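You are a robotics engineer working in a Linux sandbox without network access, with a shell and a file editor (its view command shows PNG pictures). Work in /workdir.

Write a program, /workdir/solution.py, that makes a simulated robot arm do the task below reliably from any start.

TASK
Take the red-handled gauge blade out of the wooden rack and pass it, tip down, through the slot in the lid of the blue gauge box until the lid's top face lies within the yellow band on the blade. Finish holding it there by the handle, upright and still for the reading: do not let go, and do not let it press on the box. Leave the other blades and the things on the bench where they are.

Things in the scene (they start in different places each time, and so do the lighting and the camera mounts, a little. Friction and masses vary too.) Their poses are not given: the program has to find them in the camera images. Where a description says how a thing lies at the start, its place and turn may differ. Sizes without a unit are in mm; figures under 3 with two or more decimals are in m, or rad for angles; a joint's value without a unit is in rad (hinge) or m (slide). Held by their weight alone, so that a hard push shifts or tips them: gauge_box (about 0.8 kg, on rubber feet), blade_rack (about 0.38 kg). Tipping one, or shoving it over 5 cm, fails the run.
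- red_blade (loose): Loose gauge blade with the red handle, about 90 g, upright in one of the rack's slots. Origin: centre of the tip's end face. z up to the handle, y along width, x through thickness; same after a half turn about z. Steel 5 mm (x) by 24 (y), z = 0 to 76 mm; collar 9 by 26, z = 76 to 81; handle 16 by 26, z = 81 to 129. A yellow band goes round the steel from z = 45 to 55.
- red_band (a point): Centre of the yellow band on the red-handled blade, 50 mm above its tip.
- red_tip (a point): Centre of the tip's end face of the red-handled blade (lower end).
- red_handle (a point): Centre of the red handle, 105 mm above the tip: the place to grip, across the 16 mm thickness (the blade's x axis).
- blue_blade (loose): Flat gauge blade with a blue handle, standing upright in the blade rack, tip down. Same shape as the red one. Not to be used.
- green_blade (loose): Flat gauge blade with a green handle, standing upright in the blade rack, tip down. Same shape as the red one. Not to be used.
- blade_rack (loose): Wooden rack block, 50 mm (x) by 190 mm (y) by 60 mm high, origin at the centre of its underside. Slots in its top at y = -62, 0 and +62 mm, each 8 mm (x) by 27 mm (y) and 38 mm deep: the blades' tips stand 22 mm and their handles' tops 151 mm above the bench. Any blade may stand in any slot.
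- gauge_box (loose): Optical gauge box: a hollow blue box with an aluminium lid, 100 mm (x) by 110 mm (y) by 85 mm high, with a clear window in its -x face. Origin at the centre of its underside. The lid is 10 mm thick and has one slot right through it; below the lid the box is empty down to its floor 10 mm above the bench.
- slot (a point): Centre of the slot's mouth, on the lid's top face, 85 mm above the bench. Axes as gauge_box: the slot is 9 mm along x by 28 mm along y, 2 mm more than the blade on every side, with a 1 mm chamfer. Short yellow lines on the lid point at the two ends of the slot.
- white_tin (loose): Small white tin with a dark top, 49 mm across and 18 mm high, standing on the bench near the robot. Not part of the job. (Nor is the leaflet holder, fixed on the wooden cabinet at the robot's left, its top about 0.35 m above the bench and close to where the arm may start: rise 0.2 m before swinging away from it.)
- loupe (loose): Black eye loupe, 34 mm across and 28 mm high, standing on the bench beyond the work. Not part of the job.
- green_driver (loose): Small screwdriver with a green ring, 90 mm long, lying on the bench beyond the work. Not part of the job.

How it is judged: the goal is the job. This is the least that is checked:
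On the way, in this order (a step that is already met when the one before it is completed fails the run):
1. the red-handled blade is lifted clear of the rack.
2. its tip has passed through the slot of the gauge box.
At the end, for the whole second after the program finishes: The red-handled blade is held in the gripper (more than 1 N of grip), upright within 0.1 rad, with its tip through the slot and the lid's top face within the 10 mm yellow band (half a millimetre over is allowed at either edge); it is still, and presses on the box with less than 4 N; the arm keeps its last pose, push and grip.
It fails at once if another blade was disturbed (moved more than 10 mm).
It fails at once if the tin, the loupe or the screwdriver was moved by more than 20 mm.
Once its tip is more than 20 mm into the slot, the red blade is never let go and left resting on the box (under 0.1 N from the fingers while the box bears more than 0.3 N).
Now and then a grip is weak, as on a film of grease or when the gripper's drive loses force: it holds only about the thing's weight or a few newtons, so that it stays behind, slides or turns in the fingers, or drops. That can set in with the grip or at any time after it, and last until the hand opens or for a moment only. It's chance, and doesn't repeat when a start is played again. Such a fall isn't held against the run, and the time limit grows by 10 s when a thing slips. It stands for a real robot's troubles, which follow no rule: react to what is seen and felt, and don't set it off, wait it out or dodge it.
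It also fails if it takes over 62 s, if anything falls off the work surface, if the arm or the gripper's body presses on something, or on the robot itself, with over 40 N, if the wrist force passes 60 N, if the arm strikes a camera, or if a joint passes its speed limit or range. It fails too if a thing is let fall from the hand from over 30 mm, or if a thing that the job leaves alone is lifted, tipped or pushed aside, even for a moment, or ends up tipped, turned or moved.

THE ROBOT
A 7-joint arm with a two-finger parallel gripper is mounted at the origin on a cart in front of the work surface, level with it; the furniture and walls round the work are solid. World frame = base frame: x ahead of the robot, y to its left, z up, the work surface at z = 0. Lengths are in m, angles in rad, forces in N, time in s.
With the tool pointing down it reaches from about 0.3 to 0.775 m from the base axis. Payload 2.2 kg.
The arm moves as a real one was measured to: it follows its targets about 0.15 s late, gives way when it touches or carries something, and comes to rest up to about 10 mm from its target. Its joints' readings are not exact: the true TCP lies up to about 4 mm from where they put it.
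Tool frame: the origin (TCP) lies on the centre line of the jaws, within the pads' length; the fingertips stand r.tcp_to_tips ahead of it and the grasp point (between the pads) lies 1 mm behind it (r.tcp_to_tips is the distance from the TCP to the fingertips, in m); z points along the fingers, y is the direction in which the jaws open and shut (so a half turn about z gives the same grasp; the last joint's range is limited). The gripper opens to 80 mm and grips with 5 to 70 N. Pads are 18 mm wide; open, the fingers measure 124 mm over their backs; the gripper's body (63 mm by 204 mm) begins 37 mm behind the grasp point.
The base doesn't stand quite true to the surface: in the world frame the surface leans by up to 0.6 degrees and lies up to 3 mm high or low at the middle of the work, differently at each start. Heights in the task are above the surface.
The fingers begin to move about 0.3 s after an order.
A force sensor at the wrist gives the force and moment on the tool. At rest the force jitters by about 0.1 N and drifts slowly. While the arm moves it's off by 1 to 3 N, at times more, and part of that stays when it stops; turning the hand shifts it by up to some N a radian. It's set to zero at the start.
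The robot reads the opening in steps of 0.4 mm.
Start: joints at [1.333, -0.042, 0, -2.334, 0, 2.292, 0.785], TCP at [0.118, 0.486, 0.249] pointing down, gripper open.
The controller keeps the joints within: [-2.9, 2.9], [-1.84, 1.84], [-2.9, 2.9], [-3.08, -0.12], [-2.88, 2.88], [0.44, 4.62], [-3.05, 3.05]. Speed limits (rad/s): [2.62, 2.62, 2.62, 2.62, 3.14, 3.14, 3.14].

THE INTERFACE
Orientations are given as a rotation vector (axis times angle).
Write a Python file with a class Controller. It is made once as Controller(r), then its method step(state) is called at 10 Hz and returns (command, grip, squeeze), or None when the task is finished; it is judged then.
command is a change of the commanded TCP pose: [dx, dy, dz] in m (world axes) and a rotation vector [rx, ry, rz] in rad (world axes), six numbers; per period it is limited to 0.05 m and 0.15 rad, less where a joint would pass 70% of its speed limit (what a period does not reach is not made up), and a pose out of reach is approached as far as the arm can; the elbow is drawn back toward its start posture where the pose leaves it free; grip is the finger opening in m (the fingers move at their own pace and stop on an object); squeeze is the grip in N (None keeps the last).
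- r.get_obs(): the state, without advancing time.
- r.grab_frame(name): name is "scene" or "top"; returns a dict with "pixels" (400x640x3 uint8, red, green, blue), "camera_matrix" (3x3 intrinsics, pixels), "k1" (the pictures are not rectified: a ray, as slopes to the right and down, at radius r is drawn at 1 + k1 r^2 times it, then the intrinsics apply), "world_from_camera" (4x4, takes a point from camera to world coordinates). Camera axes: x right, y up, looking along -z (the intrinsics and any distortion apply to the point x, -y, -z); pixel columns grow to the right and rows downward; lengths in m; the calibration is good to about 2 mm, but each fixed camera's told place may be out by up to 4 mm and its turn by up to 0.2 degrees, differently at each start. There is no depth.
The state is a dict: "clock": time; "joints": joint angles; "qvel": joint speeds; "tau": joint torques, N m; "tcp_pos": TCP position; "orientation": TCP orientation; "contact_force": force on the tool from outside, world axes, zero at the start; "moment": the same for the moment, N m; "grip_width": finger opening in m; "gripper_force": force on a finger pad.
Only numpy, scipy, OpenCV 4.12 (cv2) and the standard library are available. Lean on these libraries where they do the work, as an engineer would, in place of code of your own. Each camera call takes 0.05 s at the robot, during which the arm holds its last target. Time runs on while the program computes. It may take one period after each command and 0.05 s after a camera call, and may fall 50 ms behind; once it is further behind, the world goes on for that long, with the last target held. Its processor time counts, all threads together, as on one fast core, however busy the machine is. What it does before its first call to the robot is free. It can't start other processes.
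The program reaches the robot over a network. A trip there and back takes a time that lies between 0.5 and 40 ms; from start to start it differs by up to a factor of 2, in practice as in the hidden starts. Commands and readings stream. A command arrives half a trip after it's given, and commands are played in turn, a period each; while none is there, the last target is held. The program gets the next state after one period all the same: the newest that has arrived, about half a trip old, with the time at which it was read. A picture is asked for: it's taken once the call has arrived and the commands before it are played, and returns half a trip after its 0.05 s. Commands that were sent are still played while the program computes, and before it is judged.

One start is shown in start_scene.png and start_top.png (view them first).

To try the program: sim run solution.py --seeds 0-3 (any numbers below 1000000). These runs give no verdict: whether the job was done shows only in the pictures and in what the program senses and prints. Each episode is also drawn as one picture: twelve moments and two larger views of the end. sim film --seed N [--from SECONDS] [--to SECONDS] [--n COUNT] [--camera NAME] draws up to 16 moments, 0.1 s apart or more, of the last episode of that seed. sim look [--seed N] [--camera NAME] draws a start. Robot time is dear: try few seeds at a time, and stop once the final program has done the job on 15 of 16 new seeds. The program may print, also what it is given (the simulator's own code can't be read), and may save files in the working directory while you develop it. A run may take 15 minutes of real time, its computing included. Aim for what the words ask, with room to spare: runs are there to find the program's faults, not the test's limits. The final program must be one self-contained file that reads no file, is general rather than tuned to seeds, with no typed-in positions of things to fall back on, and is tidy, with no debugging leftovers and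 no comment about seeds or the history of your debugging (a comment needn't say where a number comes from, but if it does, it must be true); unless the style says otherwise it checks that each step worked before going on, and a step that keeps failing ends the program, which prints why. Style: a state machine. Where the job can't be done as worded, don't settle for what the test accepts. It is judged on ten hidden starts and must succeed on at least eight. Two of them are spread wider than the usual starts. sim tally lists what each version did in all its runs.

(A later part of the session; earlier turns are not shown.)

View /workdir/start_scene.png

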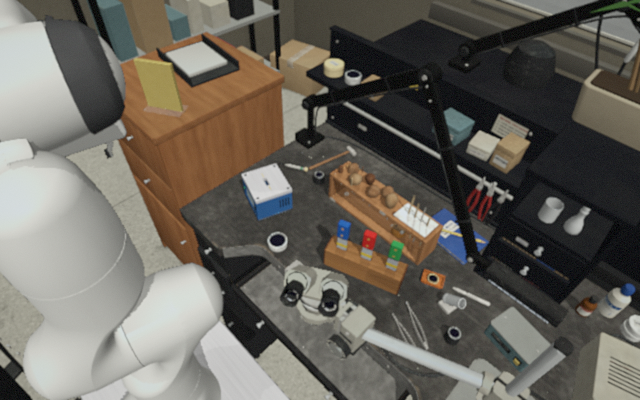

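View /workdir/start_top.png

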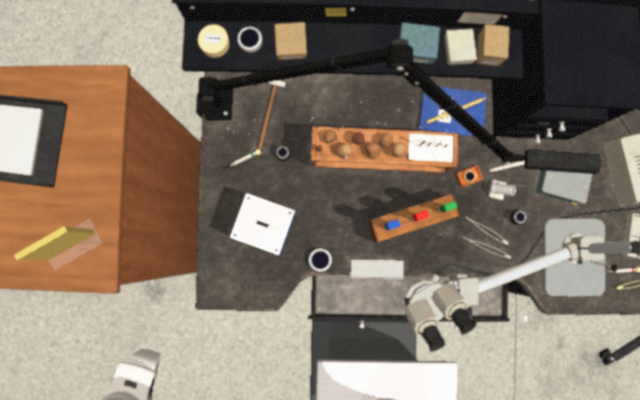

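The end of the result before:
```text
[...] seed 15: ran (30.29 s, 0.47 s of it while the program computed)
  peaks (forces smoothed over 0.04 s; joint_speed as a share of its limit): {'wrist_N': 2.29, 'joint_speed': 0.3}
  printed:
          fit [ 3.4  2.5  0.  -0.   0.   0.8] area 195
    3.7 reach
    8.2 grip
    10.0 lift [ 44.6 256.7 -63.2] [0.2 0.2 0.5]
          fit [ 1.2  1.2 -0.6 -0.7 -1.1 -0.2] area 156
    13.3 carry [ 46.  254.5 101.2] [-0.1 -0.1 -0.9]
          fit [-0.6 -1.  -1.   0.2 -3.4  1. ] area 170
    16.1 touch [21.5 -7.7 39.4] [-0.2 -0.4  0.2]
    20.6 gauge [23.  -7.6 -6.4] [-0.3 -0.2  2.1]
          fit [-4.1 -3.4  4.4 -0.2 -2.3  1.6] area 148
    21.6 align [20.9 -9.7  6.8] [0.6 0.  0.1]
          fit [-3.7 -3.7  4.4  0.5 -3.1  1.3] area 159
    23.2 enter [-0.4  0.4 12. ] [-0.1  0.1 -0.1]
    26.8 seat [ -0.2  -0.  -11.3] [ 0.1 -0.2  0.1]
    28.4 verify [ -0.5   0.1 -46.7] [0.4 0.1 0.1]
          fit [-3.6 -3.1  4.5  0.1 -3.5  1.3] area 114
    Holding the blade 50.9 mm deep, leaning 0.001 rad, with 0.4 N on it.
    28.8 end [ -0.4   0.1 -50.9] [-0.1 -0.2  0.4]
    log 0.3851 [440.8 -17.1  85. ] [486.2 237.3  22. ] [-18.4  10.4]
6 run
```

```bash
cd /workdir; cat > fault.py <<'E'

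_D=Controller
class Controller(_D):
    t0=None;done=False
    def step(s,st):
        o=super().step(st)
        if o is None: return o
        c,g,q=o
        if s.name=='lift' and s.t0 is None: s.t0=st['clock']
        dt=st['clock']-s.t0 if s.t0 else -1
        if FAULT=='stay' and 0<=dt<1.45: g=0.024
        if FAULT=='slide':
            if s.name=='survey' and s.grasp is not None and not s.done:
                s.done=True; s.grasp=s.grasp*Pose([0,0.003,0.017],Rot.from_rotvec([0.17,0,0]))
        if FAULT=='miss' and s.name=='align' and not s.done:
            s.done=True; s.slot=s.slot*Pose([0,0.0048,0],turn(0))
        if FAULT=='deep' and s.name=='seat' and not s.done:
            s.done=True; s.estimate=s.estimate+[0,0,0,0,11,0]
        return c,g,q
E
i=16; for f in stay slide miss deep; do (cat solution.py dev_tail.py; echo "FAULT='$f'"; cat fault.py) > f_$f.py; echo "== $f"; sim run f_$f.py --seeds $i; i=$((i+1)); done
```

```text
== stay
seed 16: ran (49.93 s, 0.61 s of it while the program computed)
  peaks (forces smoothed over 0.04 s; joint_speed as a share of its limit): {'wrist_N': 2.47, 'joint_speed': 0.26}
  printed:
          fit [ 1.4 -1.3  0.   0.   0.   0.3] area 213
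    4.5 reach
    9.8 grip
    11.6 lift [  29.8 -324.3  -63.3] [-0.   0.3 -0.3]
    The blade left the fingers in 'lift'.
    13.7 relocate
          fit [ 0.9 -0.1  0.   0.   0.   0.4] area 224
    15.6 reach
    19.8 grip
    21.6 lift [  30.  -324.2  -63. ] [0.1 0.2 0.4]
    The blade left the fingers in 'lift'.
    23.0 relocate
          fit [-0.6  0.3 -0.  -0.  -0.  -0.1] area 224
    25.1 reach
    29.3 grip
    31.1 lift [  30.1 -324.2  -63. ] [-0.1 -0.1  0.3]
          fit [ 0.2  2.1  0.6 -0.4  5.6 -2.2] area 160
    34.4 carry [  32.6 -320.6  109.4] [-0.   0.2 -0.7]
          fit [ 0.4  0.7 -1.6  1.2  3.8 -2.2] area 122
    37.2 touch [25.2 -1.1 37.8] [0.2 0.2 0.3]
    40.5 gauge [24.1 -2.7  1.7] [-0.3 -0.2  2. ]
          fit [ 2.9  3.6 -3.9  1.3  4.5 -3.3] area 106
    41.5 align [28.1 -0.6  7.1] [-0.1 -0.5 -0. ]
          fit [ 2.7  3.7 -3.9  0.6  4.5 -2.1] area 107
    42.7 enter [-1.1 -0.9 12.9] [ 0.3  0.  -0. ]
    46.4 seat [  0.   -0.1 -11.3] [-0.6  0.1  0.3]
    48.0 verify [  0.   -0.2 -46.7] [-0.2 -0.   0.4]
          fit [ 2.6  3.8 -3.9  1.   4.3 -2.7] area 84
    Holding the blade 50.8 mm deep, leaning 0.001 rad, with 0.5 N on it.
    48.4 end [  0.3  -0.1 -50.8] [-0.3 -0.   0.4]
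    log 0.3863 [491.6 283.4  85. ] [525.6 -37.5  22. ] [-6.3 -4.4]
seed 16 drawn, picture: /workdir/pics/film_38_16.png
1 run
== slide
seed 17: ran (39.08 s, 0.64 s of it while the program computed)
  peaks (forces smoothed over 0.04 s; joint_speed as a share of its limit): {'wrist_N': 2.52, 'joint_speed': 0.31}
  printed:
          fit [1.6 2.8 0.  0.  0.  0.4] area 189
    3.8 reach
    7.9 grip
    9.7 lift [ 35.9 239.9 -44.8] [ 0.1 -0.1  0.3]
          fit [ -0.    5.3  -6.2  -9.   -8.3 -19.3] area 147
    The blade has shifted in the fingers, to -9.0 mm aside, -8.3 mm up, -0.19 rad.
    13.4 carry [ 48.8 197.   86.2] [-0.2 -0.1 -0.9]
          fit [  4.1   7.   -6.1  -8.8 -13.2 -17.6] area 203
    16.0 touch [28.6  2.9 37.4] [-0.5 -0.3  0. ]
    20.1 gauge [23.8 -2.  -5.6] [-0.6 -0.3  1.9]
          fit [  1.    4.8  -2.3  -8.9 -11.4 -16.9] area 184
    20.4 regrip [20.9 -3.7  0.2] [-0.1 -0.3  0.9]
          fit [ 1.5  4.7 -2.3  0.2 -0.9 -0.2] area 134
    26.8 touch [21.2 -3.5 13. ] [-0.1  0.  -0.1]
    30.0 gauge [23.9 -2.1 -0.9] [-0.5 -0.   2.3]
          fit [ 0.8  4.1 -1.7  0.5 -0.6 -0.7] area 128
    31.0 align [24.8 -3.   6.7] [ 0.2  0.3 -0.5]
          fit [ 1.   4.3 -1.7  0.2 -1.3  0.7] area 130
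    32.0 enter [-1.2  0.3 12.8] [-0.  -0.2  0.2]
    35.5 seat [ -0.3   0.3 -11.3] [0.3 0.3 0.3]
    37.1 verify [ -0.6   0.3 -46.7] [ 0.3 -0.3  0.1]
          fit [ 0.9  4.3 -1.7  0.8 -1.4  0.1] area 88
    Holding the blade 50.8 mm deep, leaning 0.001 rad, with 0.7 N on it.
    37.5 end [ -0.5   0.3 -50.8] [0.6 0.3 0.2]
    log 0.4039 [473.5  -7.2  85. ] [516.3 214.6  22. ] [-5.1  9.5]
seed 17 drawn, picture: /workdir/pics/film_39_17.png
1 run
== miss
seed 18: ran (55.62 s, 0.82 s of it while the program computed)
  peaks (forces smoothed over 0.04 s; joint_speed as a share of its limit): {'wrist_N': 3.13, 'joint_speed': 0.33}
  printed:
          fit [1.6 0.4 0.  0.  0.  0.7] area 185
    4.0 reach
    8.5 grip
    10.3 lift [ 122.  -213.1  -63.3] [ 0.1 -0.1 -0.2]
          fit [ 1.8 -0.8 -0.2 -1.6  2.3 -1. ] area 171
    13.6 carry [ 124.2 -219.3  104.9] [-0.   0.1 -0.8]
          fit [ 1.2 -1.  -3.2 -2.1  2.3 -1.5] area 142
    16.2 touch [22.8 -6.  39.4] [ 0.1  0.3 -0. ]
    19.8 gauge [23.3 -6.9 -1.2] [-0.3 -0.7  2. ]
          fit [ 1.7  0.  -2.8 -2.   3.1 -1.6] area 130
    20.9 align [25.3 -5.2  7.1] [ 0.1  0.1 -0.1]
          fit [ 1.8  0.1 -2.8 -1.6  2.5 -2.8] area 134
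    22.0 enter [-2.  -5.3 12.4] [ 0.  -0.  -0.1]
    The tip did not go into the slot.
    25.6 touch [1.5 1.1 9.6] [-0.  -0.4  0.1]
    28.8 gauge [23.2 -6.8 -0.1] [-0.1 -0.2  2. ]
          fit [ 1.6 -0.5 -2.5 -1.7  3.  -3.8] area 126
    29.8 align [24.6 -7.9  7.3] [-0.6  0.4 -0.1]
          fit [ 1.5 -0.4 -2.5 -2.3  3.2 -1.7] area 131
    30.8 enter [-1.3  1.  12.9] [0.2 0.4 0.3]
    The tip did not go into the slot.
    34.5 align [ 1.1  1.6 10.1] [ 0.5 -0.3  0.1]
          fit [ 1.7 -0.4 -2.5 -1.6  2.8 -3. ] area 135
    35.5 enter [ 0.1 -0.6 13.1] [ 0.  -0.5 -0.5]
    The tip did not go into the slot.
    39.1 align [ 2.3  3.4 10. ] [ 0.8 -0.1 -0.3]
          fit [ 1.5 -0.4 -2.5 -2.1  3.1 -2.6] area 134
    40.1 enter [ 0.4 -0.4 12.5] [ 0.5 -1.1 -0.2]
    The tip did not go into the slot.
    43.7 align [ 0.9 -1.5  9.8] [ 0.1  0.1 -0. ]
          fit [ 1.7 -0.1 -2.5 -2.   2.8 -2. ] area 134
    45.0 enter [ 0.4 -0.3 12.2] [-0.1 -0.5 -0.2]
    The tip did not go into the slot.
    48.5 align [ 4.   0.2 10.3] [-0.6 -0.3  0.3]
          fit [ 1.6 -0.3 -2.5 -2.7  3.4 -2.2] area 135
    49.5 enter [ 1.  -1.7 12.9] [-0.3 -0.3  0.4]
    The tip did not go into the slot.
    53.1 align [-1.1  2.1 10.1] [-0.   0.2 -0.7]
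          fit [ 1.6 -0.  -2.5 -1.9  3.  -2.8] area 137
    Stopped in 'enter': it has not worked in 6 tries.
    54.1 end [ 0.3 -1.4 13.1] [-0.3 -0.5  0.2]
    log 0.3672 [402.4 328.8  85. ] [524.7 108.4  22. ] [-16.6  -5.7]
seed 18 drawn, picture: /workdir/pics/film_40_18.png
1 run
== deep
seed 19: ran (29.92 s, 0.59 s of it while the program computed)
  peaks (forces smoothed over 0.04 s; joint_speed as a share of its limit): {'wrist_N': 2.37, 'joint_speed': 0.32}
  printed:
          fit [ 1.1  0.4  0.  -0.   0.   1.1] area 197
    3.7 reach
    7.8 grip
    9.6 lift [  3.1 208.  -63.1] [0.2 0.5 0.3]
          fit [-3.1  2.4 -2.9 -3.  -0.3 -0.8] area 148
    13.3 carry [ -3.  203.1  95.1] [ 0.3  0.4 -1.2]
          fit [-3.5  1.7 -2.3 -2.2 -1.7 -1.5] area 161
    15.8 touch [23.8  4.9 41.2] [-0.7 -0.1  0.2]
    19.9 gauge [23.3  5.8 -4.5] [-0.4  0.   2.1]
          fit [-5.3  0.4  1.4 -2.5 -0.8 -0.9] area 136
    20.9 align [23.   5.1  6.6] [ 0.3 -0.3 -0. ]
          fit [-5.4  0.5  1.4 -2.6 -0.7 -0.7] area 143
    21.9 enter [-1.2  1.3 13.1] [ 0.1 -0.1  0.2]
    25.5 seat [ -0.3  -0.2 -11.3] [-0.4  0.1 -0. ]
    27.1 verify [ -0.6  -0.1 -35.7] [ 0.  -0.3  0.1]
          fit [-5.6  0.8  1.4 -2.9 -1.  -0.6] area 47
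    The blade has shifted in the fingers, to -2.9 mm aside, -1.0 mm up, -0.01 rad.
    27.7 seat [ -0.7   0.  -51. ] [-0.1  0.1  0.3]
    28.1 verify [  0.   -0.  -50.6] [-0.1 -0.1  0.3]
          fit [-5.6  0.8  1.4 -3.3  0.6 -0.6] area 65
    Holding the blade 50.2 mm deep, leaning 0.002 rad, with 0.3 N on it.
    28.4 end [  0.7  -0.  -50.2] [-0.2 -0.1  0.2]
    log 0.3811 [467.9 -26.6  85. ] [467. 178.  22.] [13.9 11.5]
seed 19 drawn, picture: /workdir/pics/film_41_19.png
1 run
```

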